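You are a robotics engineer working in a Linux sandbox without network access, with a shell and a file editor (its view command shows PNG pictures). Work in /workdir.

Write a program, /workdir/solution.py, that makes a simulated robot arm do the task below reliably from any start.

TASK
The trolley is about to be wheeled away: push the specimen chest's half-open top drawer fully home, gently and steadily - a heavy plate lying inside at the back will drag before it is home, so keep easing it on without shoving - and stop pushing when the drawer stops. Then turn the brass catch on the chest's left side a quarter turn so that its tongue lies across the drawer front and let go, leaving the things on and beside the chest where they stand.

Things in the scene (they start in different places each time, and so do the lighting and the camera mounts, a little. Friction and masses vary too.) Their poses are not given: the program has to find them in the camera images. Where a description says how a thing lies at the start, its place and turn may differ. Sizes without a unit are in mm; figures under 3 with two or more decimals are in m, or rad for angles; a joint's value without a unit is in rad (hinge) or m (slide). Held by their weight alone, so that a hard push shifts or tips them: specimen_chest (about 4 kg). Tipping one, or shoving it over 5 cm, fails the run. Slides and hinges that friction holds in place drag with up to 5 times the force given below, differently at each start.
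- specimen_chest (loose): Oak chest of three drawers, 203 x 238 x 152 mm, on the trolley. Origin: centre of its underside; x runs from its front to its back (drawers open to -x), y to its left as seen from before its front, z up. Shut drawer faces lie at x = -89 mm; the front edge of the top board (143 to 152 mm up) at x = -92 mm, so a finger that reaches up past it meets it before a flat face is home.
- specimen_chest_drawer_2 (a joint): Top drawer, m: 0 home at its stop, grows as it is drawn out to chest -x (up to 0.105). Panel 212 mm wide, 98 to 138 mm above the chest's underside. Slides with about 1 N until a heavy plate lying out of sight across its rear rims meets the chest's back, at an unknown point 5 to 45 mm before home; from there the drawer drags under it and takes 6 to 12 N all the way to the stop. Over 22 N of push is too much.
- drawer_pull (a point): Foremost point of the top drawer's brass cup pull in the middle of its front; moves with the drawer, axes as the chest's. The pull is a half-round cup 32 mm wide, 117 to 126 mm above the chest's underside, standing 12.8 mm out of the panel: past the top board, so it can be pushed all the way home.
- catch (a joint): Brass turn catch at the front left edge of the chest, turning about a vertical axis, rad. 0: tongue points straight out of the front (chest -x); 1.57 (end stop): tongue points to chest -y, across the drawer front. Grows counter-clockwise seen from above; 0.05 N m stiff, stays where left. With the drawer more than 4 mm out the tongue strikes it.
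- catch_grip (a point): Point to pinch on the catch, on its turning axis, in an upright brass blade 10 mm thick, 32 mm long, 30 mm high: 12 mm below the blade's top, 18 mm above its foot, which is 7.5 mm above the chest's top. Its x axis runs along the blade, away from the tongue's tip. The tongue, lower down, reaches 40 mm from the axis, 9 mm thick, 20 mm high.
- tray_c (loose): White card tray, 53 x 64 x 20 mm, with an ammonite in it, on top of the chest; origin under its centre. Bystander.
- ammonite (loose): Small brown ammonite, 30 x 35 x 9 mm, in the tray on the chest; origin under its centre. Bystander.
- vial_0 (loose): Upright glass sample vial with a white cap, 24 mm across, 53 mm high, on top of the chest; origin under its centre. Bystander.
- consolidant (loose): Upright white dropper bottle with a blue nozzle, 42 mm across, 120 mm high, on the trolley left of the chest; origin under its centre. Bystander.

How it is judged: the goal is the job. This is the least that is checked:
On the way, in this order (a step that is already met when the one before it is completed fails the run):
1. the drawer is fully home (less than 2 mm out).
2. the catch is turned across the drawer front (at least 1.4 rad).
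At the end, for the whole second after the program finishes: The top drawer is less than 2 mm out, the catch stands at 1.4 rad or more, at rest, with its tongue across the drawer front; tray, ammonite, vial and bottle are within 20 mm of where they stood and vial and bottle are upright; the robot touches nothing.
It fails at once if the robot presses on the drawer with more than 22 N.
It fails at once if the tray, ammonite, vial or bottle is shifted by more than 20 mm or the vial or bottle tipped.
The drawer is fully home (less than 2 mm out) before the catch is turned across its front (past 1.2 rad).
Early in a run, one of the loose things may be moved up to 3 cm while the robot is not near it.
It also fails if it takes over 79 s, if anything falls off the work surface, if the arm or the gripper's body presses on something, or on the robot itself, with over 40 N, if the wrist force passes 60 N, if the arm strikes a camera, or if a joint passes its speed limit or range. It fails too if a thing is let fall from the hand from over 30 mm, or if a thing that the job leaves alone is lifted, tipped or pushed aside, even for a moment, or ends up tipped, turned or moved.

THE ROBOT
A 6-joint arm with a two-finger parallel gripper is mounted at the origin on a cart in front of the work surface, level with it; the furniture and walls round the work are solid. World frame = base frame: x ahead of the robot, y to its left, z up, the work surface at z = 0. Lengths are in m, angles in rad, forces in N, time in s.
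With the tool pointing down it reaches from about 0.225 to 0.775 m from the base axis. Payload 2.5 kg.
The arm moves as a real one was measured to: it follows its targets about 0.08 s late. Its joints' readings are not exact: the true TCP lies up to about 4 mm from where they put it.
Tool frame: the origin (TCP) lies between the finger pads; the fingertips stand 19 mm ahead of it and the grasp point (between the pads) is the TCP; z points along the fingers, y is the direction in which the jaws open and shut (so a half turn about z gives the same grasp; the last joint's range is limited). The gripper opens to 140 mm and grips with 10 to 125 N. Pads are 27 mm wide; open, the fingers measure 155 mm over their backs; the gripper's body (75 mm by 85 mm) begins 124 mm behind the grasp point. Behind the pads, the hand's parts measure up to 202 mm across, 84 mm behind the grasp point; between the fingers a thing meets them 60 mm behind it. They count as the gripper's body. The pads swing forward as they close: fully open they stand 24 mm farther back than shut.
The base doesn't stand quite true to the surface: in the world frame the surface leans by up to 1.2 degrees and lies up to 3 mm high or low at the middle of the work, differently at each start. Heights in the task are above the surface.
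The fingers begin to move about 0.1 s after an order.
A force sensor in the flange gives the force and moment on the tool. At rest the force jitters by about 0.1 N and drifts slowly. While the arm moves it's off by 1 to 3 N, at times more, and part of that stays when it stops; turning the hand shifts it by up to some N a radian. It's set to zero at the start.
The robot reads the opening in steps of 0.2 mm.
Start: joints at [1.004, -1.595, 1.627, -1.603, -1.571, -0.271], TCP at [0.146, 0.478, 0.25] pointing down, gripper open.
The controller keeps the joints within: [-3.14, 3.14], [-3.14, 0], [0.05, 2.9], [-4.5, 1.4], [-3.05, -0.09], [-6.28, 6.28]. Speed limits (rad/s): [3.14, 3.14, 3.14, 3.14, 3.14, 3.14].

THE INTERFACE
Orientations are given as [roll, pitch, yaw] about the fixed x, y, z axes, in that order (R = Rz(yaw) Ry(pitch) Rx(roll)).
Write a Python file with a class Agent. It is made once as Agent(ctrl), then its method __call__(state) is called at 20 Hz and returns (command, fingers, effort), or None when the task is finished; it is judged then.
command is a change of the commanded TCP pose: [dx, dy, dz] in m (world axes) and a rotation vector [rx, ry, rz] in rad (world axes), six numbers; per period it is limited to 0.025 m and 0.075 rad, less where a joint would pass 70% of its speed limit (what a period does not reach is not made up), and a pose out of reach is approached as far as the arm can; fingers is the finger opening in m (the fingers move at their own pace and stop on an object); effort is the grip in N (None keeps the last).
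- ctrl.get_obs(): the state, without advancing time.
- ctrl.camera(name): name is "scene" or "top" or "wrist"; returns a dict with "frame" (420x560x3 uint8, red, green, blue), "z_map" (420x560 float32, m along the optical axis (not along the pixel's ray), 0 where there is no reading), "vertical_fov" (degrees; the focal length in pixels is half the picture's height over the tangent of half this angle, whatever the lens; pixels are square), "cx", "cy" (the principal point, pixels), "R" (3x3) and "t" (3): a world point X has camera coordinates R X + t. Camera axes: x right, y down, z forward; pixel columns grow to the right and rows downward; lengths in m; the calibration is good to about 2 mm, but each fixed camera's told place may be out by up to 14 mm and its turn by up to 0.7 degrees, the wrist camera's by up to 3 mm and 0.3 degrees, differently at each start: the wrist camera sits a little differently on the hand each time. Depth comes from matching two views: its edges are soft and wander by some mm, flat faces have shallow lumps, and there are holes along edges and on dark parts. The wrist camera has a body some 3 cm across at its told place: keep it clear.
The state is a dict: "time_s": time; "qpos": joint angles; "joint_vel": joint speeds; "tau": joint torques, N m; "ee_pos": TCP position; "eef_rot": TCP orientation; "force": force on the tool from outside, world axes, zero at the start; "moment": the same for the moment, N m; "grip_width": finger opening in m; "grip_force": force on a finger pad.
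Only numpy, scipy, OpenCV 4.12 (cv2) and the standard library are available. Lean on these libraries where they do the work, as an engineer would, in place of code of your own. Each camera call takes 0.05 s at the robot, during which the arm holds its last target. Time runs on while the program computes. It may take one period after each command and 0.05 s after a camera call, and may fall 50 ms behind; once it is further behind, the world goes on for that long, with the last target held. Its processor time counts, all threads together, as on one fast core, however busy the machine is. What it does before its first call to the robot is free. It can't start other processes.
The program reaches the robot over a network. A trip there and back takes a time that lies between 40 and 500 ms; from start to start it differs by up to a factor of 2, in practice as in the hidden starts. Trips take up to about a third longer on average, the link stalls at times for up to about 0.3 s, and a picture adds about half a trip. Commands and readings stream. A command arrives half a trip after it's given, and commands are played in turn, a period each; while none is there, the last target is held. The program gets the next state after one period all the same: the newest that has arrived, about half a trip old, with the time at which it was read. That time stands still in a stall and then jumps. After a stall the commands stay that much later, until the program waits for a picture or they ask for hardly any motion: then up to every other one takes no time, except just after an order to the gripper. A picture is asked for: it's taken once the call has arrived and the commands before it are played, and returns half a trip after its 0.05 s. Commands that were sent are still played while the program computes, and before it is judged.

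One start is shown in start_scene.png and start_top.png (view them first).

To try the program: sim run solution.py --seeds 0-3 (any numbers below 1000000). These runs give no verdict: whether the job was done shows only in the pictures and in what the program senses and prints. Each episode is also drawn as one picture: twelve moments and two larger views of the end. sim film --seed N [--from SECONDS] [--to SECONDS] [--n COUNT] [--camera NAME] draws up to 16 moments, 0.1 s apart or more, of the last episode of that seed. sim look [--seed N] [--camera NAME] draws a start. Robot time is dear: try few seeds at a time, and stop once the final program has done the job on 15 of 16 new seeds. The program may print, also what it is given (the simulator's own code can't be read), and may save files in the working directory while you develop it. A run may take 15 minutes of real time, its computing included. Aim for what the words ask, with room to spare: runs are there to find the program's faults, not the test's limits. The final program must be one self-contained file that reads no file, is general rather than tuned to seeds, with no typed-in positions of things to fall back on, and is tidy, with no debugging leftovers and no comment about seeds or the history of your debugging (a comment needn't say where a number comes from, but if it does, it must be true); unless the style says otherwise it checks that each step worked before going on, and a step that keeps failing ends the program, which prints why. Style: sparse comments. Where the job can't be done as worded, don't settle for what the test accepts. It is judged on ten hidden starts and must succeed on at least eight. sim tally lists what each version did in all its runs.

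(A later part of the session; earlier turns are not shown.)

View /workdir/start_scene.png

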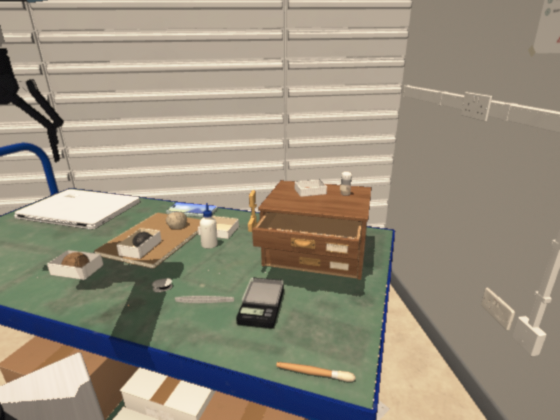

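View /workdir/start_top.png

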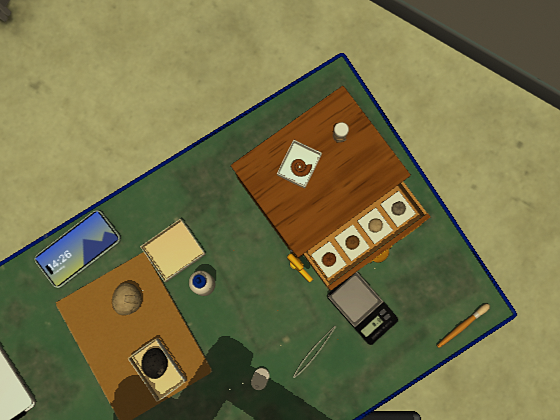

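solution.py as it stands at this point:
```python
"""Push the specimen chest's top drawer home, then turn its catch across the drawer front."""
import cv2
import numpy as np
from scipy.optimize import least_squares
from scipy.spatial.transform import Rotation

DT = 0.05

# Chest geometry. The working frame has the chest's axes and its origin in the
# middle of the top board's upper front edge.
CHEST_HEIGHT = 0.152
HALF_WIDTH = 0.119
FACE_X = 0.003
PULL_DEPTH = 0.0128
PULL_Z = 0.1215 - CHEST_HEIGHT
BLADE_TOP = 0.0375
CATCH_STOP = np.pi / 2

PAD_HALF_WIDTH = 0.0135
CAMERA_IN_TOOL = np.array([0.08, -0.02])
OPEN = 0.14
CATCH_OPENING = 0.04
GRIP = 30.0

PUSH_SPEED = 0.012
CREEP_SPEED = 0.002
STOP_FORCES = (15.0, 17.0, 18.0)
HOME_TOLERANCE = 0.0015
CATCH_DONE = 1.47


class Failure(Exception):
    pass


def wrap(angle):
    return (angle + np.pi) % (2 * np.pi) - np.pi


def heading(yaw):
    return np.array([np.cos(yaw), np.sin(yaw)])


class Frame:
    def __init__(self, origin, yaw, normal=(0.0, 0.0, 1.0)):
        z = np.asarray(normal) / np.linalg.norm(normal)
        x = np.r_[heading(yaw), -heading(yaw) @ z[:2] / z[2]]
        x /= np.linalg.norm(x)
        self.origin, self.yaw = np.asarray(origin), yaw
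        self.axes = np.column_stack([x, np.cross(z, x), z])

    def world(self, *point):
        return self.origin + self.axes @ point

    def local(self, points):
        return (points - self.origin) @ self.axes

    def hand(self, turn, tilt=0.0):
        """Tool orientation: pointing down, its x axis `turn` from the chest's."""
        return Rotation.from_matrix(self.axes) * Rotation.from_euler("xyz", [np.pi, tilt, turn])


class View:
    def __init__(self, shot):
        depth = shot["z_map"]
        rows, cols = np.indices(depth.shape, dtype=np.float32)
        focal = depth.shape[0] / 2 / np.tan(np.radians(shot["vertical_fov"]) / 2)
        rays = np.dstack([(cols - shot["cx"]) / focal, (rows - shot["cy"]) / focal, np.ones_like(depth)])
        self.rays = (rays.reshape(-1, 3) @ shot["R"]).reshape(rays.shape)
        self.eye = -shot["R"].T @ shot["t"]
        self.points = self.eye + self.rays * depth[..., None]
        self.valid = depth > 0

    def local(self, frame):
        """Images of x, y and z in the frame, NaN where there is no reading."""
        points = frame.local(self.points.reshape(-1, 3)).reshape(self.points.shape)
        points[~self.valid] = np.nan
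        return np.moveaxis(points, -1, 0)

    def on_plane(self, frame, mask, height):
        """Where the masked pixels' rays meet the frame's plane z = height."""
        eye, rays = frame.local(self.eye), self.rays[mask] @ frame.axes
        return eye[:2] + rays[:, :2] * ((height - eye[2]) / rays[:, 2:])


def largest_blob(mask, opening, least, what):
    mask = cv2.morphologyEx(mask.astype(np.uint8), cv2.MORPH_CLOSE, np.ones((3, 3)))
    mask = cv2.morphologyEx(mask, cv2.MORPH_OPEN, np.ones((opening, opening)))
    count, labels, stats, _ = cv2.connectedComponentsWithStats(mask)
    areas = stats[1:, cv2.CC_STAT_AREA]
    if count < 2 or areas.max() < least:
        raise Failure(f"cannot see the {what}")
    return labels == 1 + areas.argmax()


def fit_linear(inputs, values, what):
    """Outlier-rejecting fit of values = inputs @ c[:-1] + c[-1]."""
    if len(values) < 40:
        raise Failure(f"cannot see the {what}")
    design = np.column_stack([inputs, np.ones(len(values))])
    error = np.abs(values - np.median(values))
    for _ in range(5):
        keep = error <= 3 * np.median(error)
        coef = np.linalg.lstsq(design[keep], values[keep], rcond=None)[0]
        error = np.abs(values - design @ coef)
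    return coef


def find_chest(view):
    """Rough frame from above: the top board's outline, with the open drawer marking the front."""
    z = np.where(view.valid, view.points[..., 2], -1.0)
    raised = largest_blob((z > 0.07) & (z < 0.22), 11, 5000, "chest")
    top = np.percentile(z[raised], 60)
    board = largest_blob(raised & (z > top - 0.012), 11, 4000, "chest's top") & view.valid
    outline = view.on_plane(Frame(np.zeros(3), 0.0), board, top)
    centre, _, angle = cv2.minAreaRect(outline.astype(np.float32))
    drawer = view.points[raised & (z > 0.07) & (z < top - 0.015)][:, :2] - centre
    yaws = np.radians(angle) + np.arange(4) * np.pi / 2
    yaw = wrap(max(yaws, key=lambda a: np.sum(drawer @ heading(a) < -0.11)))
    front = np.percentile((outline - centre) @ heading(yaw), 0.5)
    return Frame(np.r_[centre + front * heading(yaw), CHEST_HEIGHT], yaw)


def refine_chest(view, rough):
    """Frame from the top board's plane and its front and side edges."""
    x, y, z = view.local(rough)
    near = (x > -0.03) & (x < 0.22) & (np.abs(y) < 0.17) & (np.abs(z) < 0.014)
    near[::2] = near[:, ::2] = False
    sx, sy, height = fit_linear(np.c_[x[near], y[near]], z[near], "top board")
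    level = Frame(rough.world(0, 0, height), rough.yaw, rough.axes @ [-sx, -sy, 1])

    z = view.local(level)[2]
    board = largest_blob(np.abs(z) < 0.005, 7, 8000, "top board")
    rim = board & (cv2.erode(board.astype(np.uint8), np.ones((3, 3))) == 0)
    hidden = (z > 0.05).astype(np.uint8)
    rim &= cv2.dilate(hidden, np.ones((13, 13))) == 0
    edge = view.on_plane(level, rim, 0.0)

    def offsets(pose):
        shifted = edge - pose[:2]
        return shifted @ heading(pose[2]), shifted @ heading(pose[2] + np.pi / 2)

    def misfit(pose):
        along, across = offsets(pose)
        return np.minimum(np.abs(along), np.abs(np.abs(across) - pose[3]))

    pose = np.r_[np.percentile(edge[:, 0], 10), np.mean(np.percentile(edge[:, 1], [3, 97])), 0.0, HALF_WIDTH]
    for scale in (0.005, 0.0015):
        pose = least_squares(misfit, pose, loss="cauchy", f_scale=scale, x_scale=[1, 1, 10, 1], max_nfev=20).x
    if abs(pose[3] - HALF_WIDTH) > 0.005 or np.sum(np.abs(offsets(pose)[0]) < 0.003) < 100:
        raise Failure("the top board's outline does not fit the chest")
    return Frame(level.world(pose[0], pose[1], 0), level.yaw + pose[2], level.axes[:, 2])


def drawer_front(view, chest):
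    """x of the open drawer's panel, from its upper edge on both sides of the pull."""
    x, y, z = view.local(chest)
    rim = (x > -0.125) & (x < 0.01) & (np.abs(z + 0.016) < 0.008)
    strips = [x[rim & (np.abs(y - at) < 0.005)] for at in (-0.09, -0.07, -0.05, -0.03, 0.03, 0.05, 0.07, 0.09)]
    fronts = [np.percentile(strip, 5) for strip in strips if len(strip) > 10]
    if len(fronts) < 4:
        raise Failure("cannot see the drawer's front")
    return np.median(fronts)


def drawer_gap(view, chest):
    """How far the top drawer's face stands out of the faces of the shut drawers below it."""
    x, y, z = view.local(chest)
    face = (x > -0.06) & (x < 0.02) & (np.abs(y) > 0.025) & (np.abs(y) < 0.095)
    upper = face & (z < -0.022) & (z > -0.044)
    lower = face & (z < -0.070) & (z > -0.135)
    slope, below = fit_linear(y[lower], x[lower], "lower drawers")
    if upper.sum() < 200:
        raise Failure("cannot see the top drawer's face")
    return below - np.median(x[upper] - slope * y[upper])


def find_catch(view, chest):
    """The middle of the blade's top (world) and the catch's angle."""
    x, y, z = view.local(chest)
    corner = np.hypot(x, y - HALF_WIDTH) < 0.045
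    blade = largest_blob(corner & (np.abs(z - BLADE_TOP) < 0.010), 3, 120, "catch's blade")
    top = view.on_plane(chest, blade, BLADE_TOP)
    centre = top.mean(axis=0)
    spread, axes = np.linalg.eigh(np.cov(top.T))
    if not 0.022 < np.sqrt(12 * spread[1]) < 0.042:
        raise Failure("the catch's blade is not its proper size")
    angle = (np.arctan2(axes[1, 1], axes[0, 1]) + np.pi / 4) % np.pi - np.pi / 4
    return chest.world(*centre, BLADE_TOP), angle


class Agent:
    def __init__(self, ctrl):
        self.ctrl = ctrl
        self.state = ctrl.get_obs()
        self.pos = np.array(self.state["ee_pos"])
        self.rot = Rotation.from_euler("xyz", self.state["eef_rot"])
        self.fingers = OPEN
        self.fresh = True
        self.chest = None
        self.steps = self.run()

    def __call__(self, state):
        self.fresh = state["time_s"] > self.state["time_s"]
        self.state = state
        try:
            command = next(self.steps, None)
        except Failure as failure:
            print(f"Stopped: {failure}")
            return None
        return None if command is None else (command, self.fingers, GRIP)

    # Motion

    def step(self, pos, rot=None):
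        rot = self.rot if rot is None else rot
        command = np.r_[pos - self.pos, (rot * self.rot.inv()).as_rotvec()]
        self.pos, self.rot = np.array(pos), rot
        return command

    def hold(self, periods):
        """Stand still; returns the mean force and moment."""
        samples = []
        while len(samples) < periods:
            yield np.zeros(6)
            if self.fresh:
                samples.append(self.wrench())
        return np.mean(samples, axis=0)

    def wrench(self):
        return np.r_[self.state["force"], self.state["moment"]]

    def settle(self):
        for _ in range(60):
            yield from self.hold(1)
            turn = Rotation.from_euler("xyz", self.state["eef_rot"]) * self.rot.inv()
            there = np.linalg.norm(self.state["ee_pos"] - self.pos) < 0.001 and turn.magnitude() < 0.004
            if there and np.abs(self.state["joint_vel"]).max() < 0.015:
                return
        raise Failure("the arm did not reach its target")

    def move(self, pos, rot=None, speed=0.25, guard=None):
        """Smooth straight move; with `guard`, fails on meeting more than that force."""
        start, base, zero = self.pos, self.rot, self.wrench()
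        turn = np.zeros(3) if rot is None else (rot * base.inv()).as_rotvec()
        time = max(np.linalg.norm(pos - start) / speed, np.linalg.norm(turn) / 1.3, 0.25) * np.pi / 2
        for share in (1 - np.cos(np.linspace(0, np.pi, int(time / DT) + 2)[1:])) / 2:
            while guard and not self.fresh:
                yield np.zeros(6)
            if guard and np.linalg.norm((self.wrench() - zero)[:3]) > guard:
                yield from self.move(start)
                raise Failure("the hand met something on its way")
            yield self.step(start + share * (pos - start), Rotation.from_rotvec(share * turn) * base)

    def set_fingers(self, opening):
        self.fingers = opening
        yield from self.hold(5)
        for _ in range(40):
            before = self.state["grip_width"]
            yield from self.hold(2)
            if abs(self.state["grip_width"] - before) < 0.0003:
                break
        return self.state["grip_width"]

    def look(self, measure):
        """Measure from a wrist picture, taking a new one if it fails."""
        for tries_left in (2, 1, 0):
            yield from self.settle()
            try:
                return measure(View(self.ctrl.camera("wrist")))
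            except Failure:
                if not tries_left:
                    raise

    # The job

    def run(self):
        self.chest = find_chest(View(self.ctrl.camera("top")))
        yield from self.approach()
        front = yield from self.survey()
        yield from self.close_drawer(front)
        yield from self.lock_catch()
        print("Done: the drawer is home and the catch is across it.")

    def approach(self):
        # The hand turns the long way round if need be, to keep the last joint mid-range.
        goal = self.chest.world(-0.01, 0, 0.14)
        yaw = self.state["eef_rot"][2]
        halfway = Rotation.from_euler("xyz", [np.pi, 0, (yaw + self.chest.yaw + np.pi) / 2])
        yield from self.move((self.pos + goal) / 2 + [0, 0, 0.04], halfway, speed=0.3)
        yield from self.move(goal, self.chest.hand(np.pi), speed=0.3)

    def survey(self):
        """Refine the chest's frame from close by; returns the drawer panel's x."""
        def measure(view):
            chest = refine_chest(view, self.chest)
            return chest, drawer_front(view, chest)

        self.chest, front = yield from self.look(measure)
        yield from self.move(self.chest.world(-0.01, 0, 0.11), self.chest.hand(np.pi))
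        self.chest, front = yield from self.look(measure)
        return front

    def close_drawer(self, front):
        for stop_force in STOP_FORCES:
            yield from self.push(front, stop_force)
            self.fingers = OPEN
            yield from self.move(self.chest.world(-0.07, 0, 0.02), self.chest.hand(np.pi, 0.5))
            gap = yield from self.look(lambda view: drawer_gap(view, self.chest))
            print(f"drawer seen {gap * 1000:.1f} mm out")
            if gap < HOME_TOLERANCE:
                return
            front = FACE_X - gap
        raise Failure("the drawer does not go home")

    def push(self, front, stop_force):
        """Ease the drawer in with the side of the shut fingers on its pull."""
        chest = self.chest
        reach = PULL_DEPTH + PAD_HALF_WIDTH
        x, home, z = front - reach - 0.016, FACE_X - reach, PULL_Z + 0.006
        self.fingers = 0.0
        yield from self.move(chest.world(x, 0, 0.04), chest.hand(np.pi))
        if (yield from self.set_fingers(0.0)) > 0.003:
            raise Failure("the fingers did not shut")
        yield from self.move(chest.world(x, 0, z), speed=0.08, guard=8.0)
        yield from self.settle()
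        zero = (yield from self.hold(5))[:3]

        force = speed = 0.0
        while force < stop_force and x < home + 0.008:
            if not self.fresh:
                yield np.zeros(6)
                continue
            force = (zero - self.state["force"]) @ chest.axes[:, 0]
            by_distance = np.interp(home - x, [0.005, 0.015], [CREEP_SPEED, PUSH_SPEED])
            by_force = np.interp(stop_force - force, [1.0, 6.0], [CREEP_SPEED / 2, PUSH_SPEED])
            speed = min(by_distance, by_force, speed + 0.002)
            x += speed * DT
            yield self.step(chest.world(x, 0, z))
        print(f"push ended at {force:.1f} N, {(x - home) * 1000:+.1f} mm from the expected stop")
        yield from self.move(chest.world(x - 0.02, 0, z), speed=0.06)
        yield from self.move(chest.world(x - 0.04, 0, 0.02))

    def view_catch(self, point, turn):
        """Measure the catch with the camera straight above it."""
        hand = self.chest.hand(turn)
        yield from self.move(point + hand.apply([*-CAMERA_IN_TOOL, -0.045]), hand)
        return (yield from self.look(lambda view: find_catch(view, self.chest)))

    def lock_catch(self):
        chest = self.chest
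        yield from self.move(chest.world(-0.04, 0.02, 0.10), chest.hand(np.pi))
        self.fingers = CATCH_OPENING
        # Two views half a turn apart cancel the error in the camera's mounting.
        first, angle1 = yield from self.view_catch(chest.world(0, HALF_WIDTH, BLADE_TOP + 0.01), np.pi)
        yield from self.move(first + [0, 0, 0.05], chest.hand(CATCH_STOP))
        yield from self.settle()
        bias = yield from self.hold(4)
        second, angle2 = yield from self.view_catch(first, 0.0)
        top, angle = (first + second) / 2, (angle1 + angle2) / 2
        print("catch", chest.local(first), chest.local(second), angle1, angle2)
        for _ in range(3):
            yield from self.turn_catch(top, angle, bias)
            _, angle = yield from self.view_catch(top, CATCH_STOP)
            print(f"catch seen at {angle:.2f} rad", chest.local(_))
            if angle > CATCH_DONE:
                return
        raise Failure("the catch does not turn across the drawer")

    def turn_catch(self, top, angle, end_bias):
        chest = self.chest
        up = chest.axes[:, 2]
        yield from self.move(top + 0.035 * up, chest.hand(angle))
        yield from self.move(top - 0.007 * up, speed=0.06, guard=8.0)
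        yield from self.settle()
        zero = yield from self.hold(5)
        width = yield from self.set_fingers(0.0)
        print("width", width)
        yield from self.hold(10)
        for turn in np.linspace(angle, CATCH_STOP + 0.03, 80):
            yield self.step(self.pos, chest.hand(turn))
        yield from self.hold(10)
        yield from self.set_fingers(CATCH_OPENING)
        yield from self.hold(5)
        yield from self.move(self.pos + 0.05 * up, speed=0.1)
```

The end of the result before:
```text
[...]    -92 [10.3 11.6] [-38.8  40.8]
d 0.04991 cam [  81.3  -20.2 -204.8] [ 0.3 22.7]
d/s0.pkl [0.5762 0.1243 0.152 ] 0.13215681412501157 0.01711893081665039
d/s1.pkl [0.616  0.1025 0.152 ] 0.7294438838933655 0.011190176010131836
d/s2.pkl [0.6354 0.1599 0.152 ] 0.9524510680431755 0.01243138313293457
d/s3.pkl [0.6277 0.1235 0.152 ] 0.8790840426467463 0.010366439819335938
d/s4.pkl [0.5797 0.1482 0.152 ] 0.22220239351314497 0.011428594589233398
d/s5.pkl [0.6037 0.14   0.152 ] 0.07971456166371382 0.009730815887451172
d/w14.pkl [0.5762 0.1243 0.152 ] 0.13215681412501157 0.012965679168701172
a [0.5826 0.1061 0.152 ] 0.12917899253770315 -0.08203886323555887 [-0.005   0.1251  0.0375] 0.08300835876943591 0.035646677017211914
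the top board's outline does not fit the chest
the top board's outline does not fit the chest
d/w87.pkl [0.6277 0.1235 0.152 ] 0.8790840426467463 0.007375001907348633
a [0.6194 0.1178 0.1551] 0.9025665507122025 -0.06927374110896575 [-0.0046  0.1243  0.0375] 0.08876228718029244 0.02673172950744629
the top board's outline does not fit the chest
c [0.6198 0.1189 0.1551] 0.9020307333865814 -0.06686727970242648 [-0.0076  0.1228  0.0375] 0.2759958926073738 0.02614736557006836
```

```bash
cd /workdir; cat > t2.py <<'E'
import pickle,numpy as np,cv2,solution as S
from solution import *
ls=S.least_squares
def w(f,p,**k):
    r=ls(f,p,**k);print(p.round(4),r.x.round(4),r.nfev,(r.fun<.002).sum(),len(r.fun));return r
S.least_squares=w
for f in('d/w14.pkl','d/w87.pkl'):
    D=pickle.load(open(f,'rb'));c=find_chest(View(D['top']))
    for k in 'abc':
        try:refine_chest(View(D[k]),c)
        except Failure as e:print(e)
E
python3 t2.py
```

```text
[ 0.0037 -0.0192  0.      0.119 ] [ 0.004  -0.019  -0.0049  0.1151] 6 640 1047
[ 0.004  -0.019  -0.0049  0.1151] [ 0.0039 -0.0189 -0.003   0.1155] 4 643 1047
[ 0.0049 -0.0233  0.      0.119 ] [ 0.0051 -0.0527 -0.007   0.0849] 20 303 1061
[ 0.0051 -0.0527 -0.007   0.0849] [ 0.005  -0.0539 -0.0039  0.085 ] 20 316 1061
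the top board's outline does not fit the chest
[ 0.003  -0.0802  0.      0.119 ] [ 0.0039 -0.1077  0.0056  0.0318] 13 353 355
[ 0.0039 -0.1077  0.0056  0.0318] [ 0.0038 -0.1077  0.0052  0.0318] 5 353 355
the top board's outline does not fit the chest
[-0.01    0.0048  0.      0.119 ] [-0.0096  0.0026  0.0216  0.1144] 6 651 1146
[-0.0096  0.0026  0.0216  0.1144] [-0.0096  0.0028  0.0235  0.1149] 5 675 1146
[-0.0086  0.0052  0.      0.119 ] [-0.0076 -0.0154  0.0162  0.0955] 20 364 1172
[-0.0076 -0.0154  0.0162  0.0955] [-0.0077 -0.0151  0.0204  0.0967] 19 374 1172
the top board's outline does not fit the chest
[-0.0102  0.004   0.      0.119 ] [-0.0085  0.0031  0.0225  0.1156] 7 593 595
[-0.0085  0.0031  0.0225  0.1156] [-0.0085  0.0031  0.0229  0.1156] 4 593 595
```

```bash
cd /workdir; python3 - <<'E'
s=open('solution.py').read()
a=s.index("    def approach(self):");b=s.index("    def close_drawer")
s=s[:a]+'''    def survey(self):
        """Refine the chest's frame from above its front; returns the drawer panel's x."""
        def measure(view):
            chest = refine_chest(view, self.chest)
            return chest, drawer_front(view, chest)

        for _ in range(3):
            before = self.chest
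            yield from self.move(before.world(-0.05, 0.02, 0.14), before.hand(0.0), speed=0.3)
            self.chest, front = yield from self.look(measure)
            if np.linalg.norm(self.chest.origin - before.origin) < 0.004 and before is not rough:
                return front
        raise Failure("the chest does not stand still")

'''.replace("        for _ in range(3):","        rough = self.chest\n        for _ in range(4):")+s[b:]
s=s.replace("        yield from self.approach()\n","        yield from self.move(self.pos + [0, 0, 0.04])\n")
s=s.replace("""        for stop_force in STOP_FORCES:
""","""        yield from self.move(self.chest.world(front - 0.04, 0, 0.08), self.chest.hand(np.pi - 0.1))
        for stop_force in STOP_FORCES:
""")
s=s.replace("    edge = view.on_plane(level, rim, 0.0)\n","    edge = view.on_plane(level, rim, 0.0)\n    edge = edge[edge[:, 0] < edge[:, 0].min() + 0.15]\n")
s=s.replace("abs(pose[3] - HALF_WIDTH) > 0.005","abs(pose[3] - HALF_WIDTH) > 0.008")
s=s.replace("np.mean(np.percentile(edge[:, 1], [3, 97]))","np.mean(np.percentile(edge[:, 1], [2, 98]))")
open('solution.py','w').write(s)
E
cat solution.py dbg.py > trial.py; sim run trial.py --seeds 0
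```

```text
seed 0: ran (46.86 s)
  peaks (forces smoothed over 0.04 s; joint_speed as a share of its limit): {'wrist_N': 16.25, 'joint_speed': 0.43}
  printed:
    push ended at 15.1 N, +7.7 mm from the expected stop
    drawer seen 0.4 mm out
    catch [-0.00064203  0.12599321  0.0375    ] [-0.00365049  0.12611431  0.0375    ] 0.13368607988931336 0.12245184462896264
    width 0.00851
    catch seen at 1.61 rad [-0.00106716  0.12390049  0.0375    ]
    Done: the drawer is home and the catch is across it.
    /workdir/d/r90_62.pkl
seed 0 drawn, picture: /workdir/pics/film_9_0.png
1 run
```

```bash
cd /workdir; cat > pl.py <<'E'
import pickle,sys,numpy as np,cv2
from solution import *
np.set_printoptions(precision=2,suppress=True,linewidth=170)
D=pickle.load(open(sys.argv[1],'rb'));ch=Frame(*D['chest']);ev=int(sys.argv[3]) if len(sys.argv)>3 else 3
for i,(st,p,R,n) in enumerate(D['log']):
    if sys.argv[2] in n and i%ev==0:
        r=ch.axes.T@Rotation.from_euler('xyz',st['eef_rot']).as_matrix()
        print('%.2f'%st['time_s'],n.split('/')[-1][:6],ch.local(p)*1000,ch.local(st['ee_pos'])*1000,'%.2f'%np.arctan2(r[1,0],r[0,0]),'F',st['force']@ch.axes,'M',st['moment']@ch.axes,'%.1f %.0f'%(st['grip_width']*1000,st['grip_force']))
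I=[s[1]['frame'][...,::-1] for s in D['shots']]
while len(I)%3:I.append(I[0]*0)
cv2.imwrite('m.png',np.vstack([np.hstack(I[i:i+3]) for i in range(0,len(I),3)]))
E
python3 pl.py d/r90_62.pkl push 4; python3 pl.py d/r90_62.pkl turn_catch 4
```

View /workdir/pics/film_9_0.png

View /workdir/m.png

```text
8.46 move [-108.82    0.     74.14] [-108.37    0.05   80.11] 3.04 F [-15.74  -3.46   0.2 ] M [-0.14  0.56 -0.12] 140.1 0
8.66 move [-110.44   -0.     45.86] [-108.75   -0.24   73.09] 3.06 F [-16.86  -4.67  -0.08] M [-0.15  0.54 -0.13] 124.0 0
8.86 hold [-110.78   -0.     40.  ] [-110.5     0.12   45.89] 3.13 F [-16.1   -4.24  -2.05] M [-0.18  0.56 -0.13] 73.8 0
9.06 hold [-110.78   -0.     40.  ] [-110.81    0.05   39.92] 3.14 F [-16.46  -4.37  -0.05] M [-0.17  0.57 -0.14] 23.9 0
9.26 hold [-110.78   -0.     40.  ] [-110.78    0.01   39.99] 3.14 F [-16.61  -4.41   0.06] M [-0.16  0.57 -0.14] 0.0 0
9.45 move [-110.78   -0.     37.9 ] [-110.78    0.     39.99] 3.14 F [-16.4   -4.57  -0.08] M [-0.16  0.58 -0.14] 0.0 0
9.66 move [-110.78    0.     31.89] [-110.77   -0.     38.41] -3.14 F [-16.75  -5.04  -0.08] M [-0.18  0.58 -0.14] 0.0 0
9.86 move [-110.78   -0.     19.19] [-110.74   -0.04   32.81] -3.14 F [-16.18  -4.28   0.41] M [-0.17  0.54 -0.14] 0.0 0
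10.06 move [-110.78    0.      3.86] [-110.76   -0.03   20.59] -3.14 F [-14.53  -4.18   0.25] M [-0.16  0.54 -0.13] 0.0 0
10.26 move [-110.78   -0.    -10.57] [-110.77   -0.01    5.42] -3.14 F [-16.29  -3.99  -0.51] M [-0.19  0.57 -0.15] 0.0 0
10.46 move [-110.78   -0.    -20.81] [-110.79    0.02   -9.22] -3.14 F [-15.22  -4.48  -0.8 ] M [-0.15  0.53 -0.13] 0.0 0
10.66 move [-110.78   -0.    -24.5 ] [-110.81    0.05  -19.97] 3.14 F [-15.84  -5.85   0.09] M [-0.19  0.54 -0.13] 0.0 0
10.86 hold [-110.78   -0.    -24.5 ] [-110.81    0.06  -24.39] 3.14 F [-15.76  -4.4    0.31] M [-0.16  0.55 -0.14] 0.0 0
11.06 hold [-110.78   -0.    -24.5 ] [-110.78    0.01  -24.51] -3.14 F [-15.82  -4.64   0.22] M [-0.16  0.54 -0.13] 0.0 0
11.26 push [-109.78   -0.    -24.5 ] [-110.77    0.    -24.5 ] 3.14 F [-16.01  -4.38   0.28] M [-0.16  0.56 -0.13] 0.0 0
11.46 push [-107.48   -0.    -24.5 ] [-109.92   -0.    -24.49] 3.14 F [-15.72  -4.78  -0.08] M [-0.16  0.56 -0.13] 0.0 0
11.66 push [-105.08   -0.    -24.5 ] [-107.72    0.    -24.5 ] 3.14 F [-15.92  -4.51   0.32] M [-0.15  0.55 -0.14] 0.0 0
11.86 push [-102.68   -0.    -24.5 ] [-105.32    0.    -24.5 ] -3.14 F [-15.77  -4.63  -0.12] M [-0.18  0.55 -0.13] 0.0 0
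12.06 push [-100.28   -0.    -24.5 ] [-102.91    0.    -24.5 ] 3.14 F [-15.49  -4.86  -0.72] M [-0.17  0.55 -0.14] 0.0 0
12.26 push [-97.88  -0.   -24.5 ] [-100.53    0.    -24.5 ] 3.14 F [-15.48  -4.27  -0.42] M [-0.15  0.55 -0.13] 0.0 0
12.46 push [-95.48  -0.   -24.5 ] [-98.12   0.01 -24.5 ] -3.14 F [-15.92  -3.89  -0.32] M [-0.16  0.55 -0.14] 0.0 0
12.66 push [-93.08   0.   -24.5 ] [-95.72   0.01 -24.51] -3.14 F [-15.38  -4.83   0.1 ] M [-0.16  0.55 -0.13] 0.0 0
12.86 push [-90.68   0.   -24.5 ] [-93.36   0.   -24.5 ] -3.14 F [-17.34  -4.58  -0.14] M [-0.13  1.1  -0.13] 0.0 1
13.06 push [-88.28   0.   -24.5 ] [-91.03  -0.01 -24.52] 3.14 F [-16.67  -4.98   0.17] M [-0.14  0.85 -0.13] 0.0 0
13.26 push [-85.88   0.   -24.5 ] [-88.63  -0.01 -24.51] 3.14 F [-17.01  -4.68   0.01] M [-0.13  0.87 -0.14] 0.0 0
13.46 push [-83.48   0.   -24.5 ] [-86.21  -0.01 -24.5 ] 3.14 F [-17.17  -3.68   0.43] M [-0.11  0.87 -0.14] 0.0 0
13.66 push [-81.08   0.   -24.5 ] [-83.82  -0.03 -24.48] 3.14 F [-17.35  -4.71   0.2 ] M [-0.12  0.89 -0.14] 0.0 0
13.86 push [-78.68   0.   -24.5 ] [-81.41  -0.03 -24.47] 3.14 F [-17.16  -4.29   0.54] M [-0.13  0.85 -0.13] 0.0 0
14.06 push [-76.28   0.   -24.5 ] [-79.02  -0.04 -24.47] 3.14 F [-16.53  -3.71   0.7 ] M [-0.1   0.86 -0.12] 0.0 0
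14.26 push [-73.88  -0.   -24.5 ] [-76.61  -0.04 -24.46] 3.14 F [-17.07  -4.13   0.51] M [-0.13  0.85 -0.14] 0.0 0
14.46 push [-71.48  -0.   -24.5 ] [-74.2   -0.04 -24.46] 3.14 F [-17.23  -4.78   0.48] M [-0.15  0.86 -0.15] -0.0 0
14.66 push [-69.08  -0.   -24.5 ] [-71.82  -0.05 -24.46] 3.14 F [-17.3   -4.42   0.15] M [-0.16  0.86 -0.14] -0.0 0
14.86 push [-66.68  -0.   -24.5 ] [-69.41  -0.05 -24.46] 3.14 F [-17.29  -4.56   0.36] M [-0.16  0.87 -0.14] -0.0 0
15.06 push [-64.28  -0.   -24.5 ] [-67.01  -0.06 -24.45] 3.14 F [-16.82  -4.29   0.68] M [-0.17  0.87 -0.14] -0.0 0
15.26 push [-61.88  -0.   -24.5 ] [-64.61  -0.05 -24.45] 3.14 F [-17.36  -4.51   0.7 ] M [-0.17  0.87 -0.14] -0.0 0
15.46 push [-59.48  -0.   -24.5 ] [-62.21  -0.06 -24.45] 3.14 F [-16.86  -4.57   0.81] M [-0.17  0.87 -0.14] -0.0 0
15.66 push [-57.08   0.   -24.5 ] [-59.81  -0.06 -24.45] 3.14 F [-16.56  -5.49  -0.14] M [-0.21  0.85 -0.13] -0.0 0
15.86 push [-54.68   0.   -24.5 ] [-57.41  -0.07 -24.45] 3.14 F [-16.8   -4.48   0.33] M [-0.18  0.85 -0.14] -0.0 0
16.06 push [-52.28   0.   -24.5 ] [-55.01  -0.07 -24.45] 3.14 F [-16.55  -4.79   0.45] M [-0.18  0.84 -0.14] -0.0 0
16.26 push [-49.88   0.   -24.5 ] [-52.61  -0.07 -24.44] 3.14 F [-16.78  -4.54   0.73] M [-0.19  0.85 -0.14] -0.0 0
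16.40 push [-48.08   0.   -24.5 ] [-50.91  -0.07 -24.45] 3.14 F [-17.65  -4.17   0.67] M [-0.19  0.87 -0.14] -0.0 0
16.66 push [-45.68   0.   -24.5 ] [-48.01  -0.07 -24.44] 3.14 F [-16.68  -4.38   0.49] M [-0.19  0.86 -0.14] -0.0 0
16.86 push [-43.28   0.   -24.5 ] [-45.67  -0.07 -24.45] 3.14 F [-16.78  -4.83   0.49] M [-0.2   0.87 -0.13] -0.0 1
17.06 push [-40.88  -0.   -24.5 ] [-43.31  -0.07 -24.44] 3.14 F [-16.75  -5.     0.97] M [-0.21  0.85 -0.14] -0.0 0
17.26 push [-38.48  -0.   -24.5 ] [-40.91  -0.08 -24.43] 3.14 F [-17.06  -4.82   0.64] M [-0.21  0.87 -0.14] -0.0 0
17.46 push [-36.23  -0.   -24.5 ] [-39.18  -0.15 -24.44] 3.14 F [-23.84  -3.71   3.08] M [ 0.18  2.96 -0.11] 0.0 4
17.66 push [-34.39   0.   -24.5 ] [-36.97  -0.15 -24.44] 3.14 F [-24.03  -3.1    2.85] M [ 0.22  2.99 -0.13] 0.0 4
17.86 push [-32.89   0.   -24.5 ] [-35.14  -0.16 -24.42] 3.14 F [-23.2   -2.85   3.08] M [ 0.24  2.99 -0.12] 0.0 4
18.06 push [-31.66   0.   -24.5 ] [-33.65  -0.17 -24.41] 3.14 F [-23.34  -3.5    3.77] M [ 0.23  3.02 -0.11] 0.0 4
18.26 push [-30.67   0.   -24.5 ] [-32.44  -0.16 -24.41] 3.14 F [-23.72  -3.4    3.96] M [ 0.23  3.04 -0.12] 0.0 4
18.46 push [-29.86  -0.   -24.5 ] [-31.45  -0.17 -24.41] 3.14 F [-23.92  -3.64   4.13] M [ 0.23  3.06 -0.11] 0.0 4
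18.66 push [-29.2   0.  -24.5] [-30.64  -0.17 -24.4 ] 3.14 F [-23.61  -3.67   3.8 ] M [ 0.24  3.07 -0.11] 0.0 4
18.86 push [-28.66   0.   -24.5 ] [-29.99  -0.17 -24.39] 3.14 F [-23.6   -3.29   4.24] M [ 0.24  3.09 -0.12] 0.0 4
19.06 push [-28.22  -0.   -24.5 ] [-29.46  -0.17 -24.39] 3.14 F [-24.11  -3.78   4.38] M [ 0.24  3.09 -0.1 ] 0.0 4
19.26 push [-27.82   0.   -24.5 ] [-29.02  -0.17 -24.38] 3.14 F [-23.73  -3.45   4.11] M [ 0.25  3.1  -0.12] 0.0 4
19.46 push [-27.42   0.   -24.5 ] [-28.62  -0.17 -24.39] 3.14 F [-23.84  -3.43   4.2 ] M [ 0.25  3.11 -0.1 ] 0.0 4
19.66 push [-27.02  -0.   -24.5 ] [-28.22  -0.18 -24.38] 3.14 F [-23.37  -3.15   4.4 ] M [ 0.25  3.09 -0.11] 0.0 4
19.86 push [-26.62   0.   -24.5 ] [-27.81  -0.18 -24.38] 3.14 F [-23.46  -3.58   4.56] M [ 0.25  3.06 -0.11] 0.0 4
20.06 push [-26.22   0.   -24.5 ] [-27.41  -0.18 -24.37] 3.14 F [-23.35  -3.67   4.57] M [ 0.25  3.06 -0.1 ] 0.0 4
20.26 push [-25.82  -0.   -24.5 ] [-27.01  -0.18 -24.37] 3.14 F [-23.18  -3.39   4.52] M [ 0.26  3.07 -0.1 ] 0.0 4
20.46 push [-25.42   0.   -24.5 ] [-26.61  -0.18 -24.37] 3.14 F [-23.49  -3.57   4.42] M [ 0.25  3.09 -0.11] 0.0 4
20.66 push [-25.02   0.   -24.5 ] [-26.21  -0.18 -24.37] 3.14 F [-23.4   -3.71   4.17] M [ 0.24  3.08 -0.1 ] 0.0 4
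20.86 push [-24.62  -0.   -24.5 ] [-25.81  -0.18 -24.37] 3.14 F [-23.58  -3.81   4.75] M [ 0.25  3.09 -0.11] 0.0 4
21.06 push [-24.22  -0.   -24.5 ] [-25.41  -0.18 -24.36] 3.14 F [-23.62  -3.57   4.55] M [ 0.25  3.05 -0.1 ] 0.0 4
21.26 push [-23.82   0.   -24.5 ] [-25.    -0.18 -24.35] 3.14 F [-23.49  -3.58   4.75] M [ 0.25  3.06 -0.12] 0.0 4
21.46 push [-23.42  -0.   -24.5 ] [-24.6   -0.19 -24.36] 3.14 F [-23.12  -3.     4.46] M [ 0.26  3.06 -0.11] 0.0 4
21.66 push [-23.02  -0.   -24.5 ] [-24.2   -0.19 -24.35] 3.14 F [-23.24  -3.09   4.35] M [ 0.28  3.07 -0.11] 0.0 4
21.86 push [-22.62   0.   -24.5 ] [-23.8   -0.18 -24.35] 3.14 F [-23.41  -3.47   4.61] M [ 0.26  3.07 -0.11] 0.0 4
22.06 push [-22.22  -0.   -24.5 ] [-23.41  -0.18 -24.35] 3.14 F [-23.24  -3.05   4.86] M [ 0.27  3.09 -0.11] 0.0 4
22.26 push [-21.82  -0.   -24.5 ] [-23.01  -0.19 -24.35] 3.14 F [-23.34  -3.1    4.62] M [ 0.27  3.09 -0.11] 0.0 4
22.46 push [-21.42   0.   -24.5 ] [-22.59  -0.19 -24.34] 3.14 F [-22.9   -2.97   4.59] M [ 0.27  3.04 -0.11] 0.0 4
22.66 push [-21.02  -0.   -24.5 ] [-22.19  -0.19 -24.34] 3.14 F [-23.38  -3.16   4.66] M [ 0.27  3.06 -0.11] 0.0 4
22.86 push [-20.62  -0.   -24.5 ] [-21.79  -0.19 -24.34] 3.14 F [-22.86  -3.29   4.53] M [ 0.27  3.05 -0.11] 0.0 4
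23.06 push [-20.22   0.   -24.5 ] [-21.4   -0.19 -24.33] 3.14 F [-23.73  -3.27   4.89] M [ 0.26  3.07 -0.1 ] 0.0 4
23.26 push [-19.82   0.   -24.5 ] [-21.18  -0.2  -24.35] 3.14 F [-25.68  -2.88   5.84] M [ 0.41  3.78 -0.1 ] 0.0 5
23.46 push [-19.42  -0.   -24.5 ] [-21.04  -0.22 -24.34] 3.14 F [-28.12  -2.3    7.19] M [ 0.61  4.58 -0.08] 0.0 6
23.66 push [-19.09   0.   -24.5 ] [-20.8   -0.26 -24.33] 3.14 F [-28.28  -2.66   6.57] M [ 0.46  4.55 -0.1 ] 0.0 6
23.86 push [-18.69  -0.   -24.5 ] [-20.39  -0.32 -24.33] 3.14 F [-28.62  -3.1    6.61] M [ 0.35  4.63 -0.11] 0.0 6
24.06 push [-18.29  -0.   -24.5 ] [-20.01  -0.37 -24.32] 3.14 F [-28.57  -3.41   6.14] M [ 0.25  4.65 -0.12] 0.0 6
24.06 push [-18.29  -0.   -24.5 ] [-20.01  -0.37 -24.32] 3.14 F [-28.57  -3.41   6.14] M [ 0.25  4.65 -0.12] 0.0 6
24.46 push [-17.89   0.   -24.5 ] [-19.68  -0.4  -24.32] 3.14 F [-29.19  -3.76   6.56] M [ 0.21  4.83 -0.11] 0.0 6
24.66 push [-17.58  -0.   -24.5 ] [-19.22  -0.43 -24.3 ] 3.14 F [-27.42  -3.78   5.99] M [ 0.02  4.41 -0.12] 0.0 6
24.86 push [-17.28  -0.   -24.5 ] [-19.06  -0.45 -24.32] 3.14 F [-29.91  -3.54   7.23] M [ 0.2   5.19 -0.12] 0.0 7
25.06 push [-16.93  -0.   -24.5 ] [-18.61  -0.46 -24.31] 3.14 F [-28.61  -4.21   6.54] M [-0.    4.66 -0.12] 0.0 6
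25.26 push [-16.67   0.   -24.5 ] [-18.46  -0.48 -24.3 ] 3.14 F [-29.65  -3.91   6.65] M [ 0.08  4.98 -0.12] 0.0 7
25.46 push [-16.27  -0.   -24.5 ] [-18.05  -0.5  -24.31] 3.14 F [-29.19  -3.66   6.36] M [-0.01  4.84 -0.12] 0.0 7
25.66 push [-15.97  -0.   -24.5 ] [-17.65  -0.51 -24.29] 3.14 F [-27.46  -4.15   5.84] M [-0.11  4.41 -0.13] 0.0 6
25.86 push [-15.64  -0.   -24.5 ] [-17.45  -0.52 -24.3 ] 3.14 F [-29.92  -3.68   7.42] M [ 0.02  5.15 -0.12] 0.0 7
26.06 move [-19.04  -0.   -24.5 ] [-16.98  -0.52 -24.29] 3.14 F [-28.61  -4.43   7.35] M [-0.13  4.65 -0.14] -0.0 6
26.26 move [-29.74   0.   -24.5 ] [-19.24  -0.09 -24.46] 3.14 F [-15.6   -4.51  -0.28] M [-0.16  0.49 -0.14] 0.0 0
26.46 move [-35.59   0.   -24.5 ] [-29.48   0.   -24.51] 3.14 F [-15.91  -4.67  -0.17] M [-0.16  0.58 -0.14] 0.0 0
26.66 move [-45.59   0.    -2.25] [-35.68   0.07 -24.12] 3.14 F [-15.28  -4.07  -0.71] M [-0.16  0.55 -0.14] 0.0 0
26.86 move [-55.59   0.    20.  ] [-45.44   0.12  -2.99] -3.14 F [-16.52  -3.24  -0.8 ] M [-0.15  0.55 -0.14] 0.0 0
35.42 move [-67.1  109.46  80.77] [-80.56 106.07  82.49] 0.00 F [ 0.6  -2.96 -0.41] M [-0.13  0.03 -0.03] 40.0 0
35.62 move [-25.09 120.19  75.42] [-65.13 109.82  80.68] 0.03 F [-0.16 -3.27  0.77] M [-0.14  0.16 -0.02] 40.0 0
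35.83 move [ -2.15 126.05  72.5 ] [-24.55 120.22  75.44] 0.09 F [ 2.28 -1.68 -0.41] M [-0.05 -0.12 -0.01] 40.0 0
36.02 move [ -2.15 126.05  69.17] [ -2.67 126.04  72.34] 0.13 F [ 0.87 -1.88  1.28] M [-0.06 -0.11 -0.  ] 40.0 0
36.23 move [ -2.15 126.05  60.22] [ -2.1  126.06  68.88] 0.13 F [ 1.22 -1.97  0.15] M [-0.07 -0.04 -0.02] 40.0 0
36.42 move [ -2.15 126.05  48.51] [ -2.12 126.04  59.91] 0.13 F [ 0.34 -0.79 -0.17] M [-0.06 -0.01 -0.02] 40.0 0
36.62 move [ -2.15 126.05  37.75] [ -2.14 126.06  48.23] 0.13 F [ 0.47 -0.99 -0.37] M [-0.06 -0.   -0.  ] 40.0 0
36.83 move [ -2.15 126.05  31.35] [ -2.17 126.08  37.58] 0.13 F [ 1.15 -1.96  0.64] M [-0.06 -0.02 -0.02] 40.0 0
37.02 hold [ -2.15 126.05  30.5 ] [ -2.18 126.1   31.35] 0.13 F [ 1.17 -1.87 -0.56] M [-0.08 -0.02 -0.01] 40.0 0
37.23 hold [ -2.15 126.05  30.5 ] [ -2.15 126.07  30.48] 0.13 F [ 0.7  -1.93  0.06] M [-0.08 -0.01 -0.01] 40.0 0
37.42 hold [ -2.15 126.05  30.5 ] [ -2.15 126.06  30.5 ] 0.13 F [ 0.78 -2.01  0.22] M [-0.07 -0.02 -0.02] 40.0 0
37.62 hold [ -2.15 126.05  30.5 ] [ -2.15 126.06  30.49] 0.13 F [ 0.36 -1.99  0.1 ] M [-0.08 -0.02 -0.02] 23.9 0
37.83 hold [ -2.15 126.05  30.5 ] [ -2.12 126.3   30.62] 0.13 F [-0.23  0.82  2.55] M [ 0.75  0.3  -0.  ] 8.5 32
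38.02 hold [ -2.15 126.05  30.5 ] [ -2.12 126.31  30.61] 0.13 F [-0.43  1.12  2.98] M [0.77 0.32 0.  ] 8.5 32
38.23 hold [ -2.15 126.05  30.5 ] [ -2.12 126.3   30.62] 0.13 F [-0.52  1.13  3.1 ] M [ 0.76  0.32 -0.01] 8.5 32
38.42 turn_c [ -2.15 126.05  30.5 ] [ -2.12 126.31  30.61] 0.13 F [-0.06  0.97  3.11] M [ 0.75  0.32 -0.01] 8.5 32
38.62 turn_c [ -2.15 126.05  30.5 ] [ -2.12 126.28  30.62] 0.17 F [-0.7   1.22  1.93] M [ 0.69  0.29 -0.07] 8.5 32
38.83 turn_c [ -2.15 126.05  30.5 ] [ -2.12 126.22  30.62] 0.24 F [0.03 1.41 2.17] M [ 0.52  0.23 -0.05] 8.5 32
39.02 turn_c [ -2.15 126.05  30.5 ] [ -2.11 126.16  30.62] 0.32 F [0.2  1.19 1.98] M [ 0.39  0.17 -0.06] 8.5 32
39.23 turn_c [ -2.15 126.05  30.5 ] [ -2.1  126.11  30.62] 0.39 F [-0.3   2.61  1.34] M [ 0.25  0.09 -0.05] 8.5 32
39.42 turn_c [ -2.15 126.05  30.5 ] [ -2.09 126.06  30.63] 0.47 F [-0.6   1.33  1.82] M [ 0.08  0.01 -0.06] 8.5 32
39.62 turn_c [ -2.15 126.05  30.5 ] [ -2.06 126.01  30.63] 0.54 F [0.86 1.5  1.53] M [-0.02 -0.09 -0.07] 8.5 32
39.83 turn_c [ -2.15 126.05  30.5 ] [ -2.03 125.96  30.63] 0.61 F [-0.35  1.55  0.71] M [-0.18 -0.19 -0.07] 8.5 32
40.02 turn_c [ -2.15 126.05  30.5 ] [ -2.01 125.91  30.63] 0.69 F [-0.01  1.85 -0.26] M [-0.35 -0.31 -0.06] 8.5 32
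40.23 turn_c [ -2.15 126.05  30.5 ] [ -1.98 125.86  30.64] 0.76 F [-0.56  1.76  0.09] M [-0.47 -0.42 -0.06] 8.5 32
40.42 turn_c [ -2.15 126.05  30.5 ] [ -1.94 125.82  30.64] 0.84 F [-0.24  2.21 -0.19] M [-0.58 -0.56 -0.07] 8.5 32
40.62 turn_c [ -2.15 126.05  30.5 ] [ -1.91 125.79  30.64] 0.91 F [ 0.2   1.57 -0.91] M [-0.72 -0.72 -0.08] 8.5 32
40.83 turn_c [ -2.15 126.05  30.5 ] [ -1.87 125.75  30.64] 0.99 F [-0.34  2.   -1.45] M [-0.84 -0.85 -0.08] 8.5 32
41.02 turn_c [ -2.15 126.05  30.5 ] [ -1.83 125.71  30.64] 1.06 F [-0.3   1.83 -1.48] M [-0.96 -1.   -0.07] 8.5 32
41.23 turn_c [ -2.15 126.05  30.5 ] [ -1.78 125.69  30.65] 1.14 F [-0.24  1.02 -1.9 ] M [-1.09 -1.17 -0.08] 8.5 32
41.42 turn_c [ -2.15 126.05  30.5 ] [ -1.73 125.67  30.65] 1.21 F [ 0.21  0.88 -2.78] M [-1.16 -1.35 -0.1 ] 8.5 32
41.62 turn_c [ -2.15 126.05  30.5 ] [ -1.68 125.64  30.65] 1.29 F [-0.48  1.08 -2.99] M [-1.25 -1.52 -0.09] 8.5 32
41.83 turn_c [ -2.15 126.05  30.5 ] [ -1.63 125.63  30.65] 1.36 F [-1.16  1.22 -3.03] M [-1.33 -1.69 -0.09] 8.5 32
42.02 turn_c [ -2.15 126.05  30.5 ] [ -1.57 125.62  30.65] 1.43 F [-0.67  0.81 -3.85] M [-1.39 -1.87 -0.1 ] 8.5 32
42.23 turn_c [ -2.15 126.05  30.5 ] [ -1.53 125.62  30.65] 1.51 F [-0.09  0.19 -3.61] M [-1.44 -2.04 -0.1 ] 8.5 32
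42.42 hold [ -2.15 126.05  30.5 ] [ -1.48 125.61  30.66] 1.58 F [-1.17  0.51 -3.42] M [-1.47 -2.08 -0.47] 8.5 32
42.62 hold [ -2.15 126.05  30.5 ] [ -1.76 125.54  30.67] 1.60 F [-4.12  0.7  -1.88] M [-1.31 -1.23 -0.79] 8.5 34
42.83 hold [ -2.15 126.05  30.5 ] [ -1.76 125.55  30.66] 1.60 F [-3.64  0.44 -1.8 ] M [-1.31 -1.22 -0.81] 8.5 34
43.02 hold [ -2.15 126.05  30.5 ] [ -1.83 125.65  30.58] 1.60 F [-9.02  4.48 -0.16] M [ 0.17  0.39 -0.02] 12.7 0
43.23 hold [ -2.15 126.05  30.5 ] [ -2.15 126.06  30.49] 1.60 F [-8.68  4.5   0.65] M [ 0.14  0.31 -0.02] 40.0 0
43.42 hold [ -2.15 126.05  30.5 ] [ -2.15 126.06  30.49] 1.60 F [-8.61  4.46  0.26] M [ 0.14  0.31 -0.02] 40.0 0
43.62 move [ -2.15 126.05  34.71] [ -2.15 126.06  30.5 ] 1.60 F [-8.62  4.74  0.41] M [ 0.15  0.3  -0.02] 40.0 0
43.83 move [ -2.15 126.05  50.62] [ -2.23 126.12  35.16] 1.60 F [-8.29  4.29 -0.63] M [ 0.15  0.3  -0.02] 40.0 0
44.02 move [ -2.15 126.05  69.39] [ -1.99 125.91  49.66] 1.60 F [-8.62  4.13  1.55] M [ 0.14  0.31 -0.02] 40.0 0
44.23 move [ -2.15 126.05  80.02] [ -2.18 126.09  61.52] 1.60 F [-8.08  4.08  0.22] M [ 0.15  0.31 -0.02] 40.0 0
```

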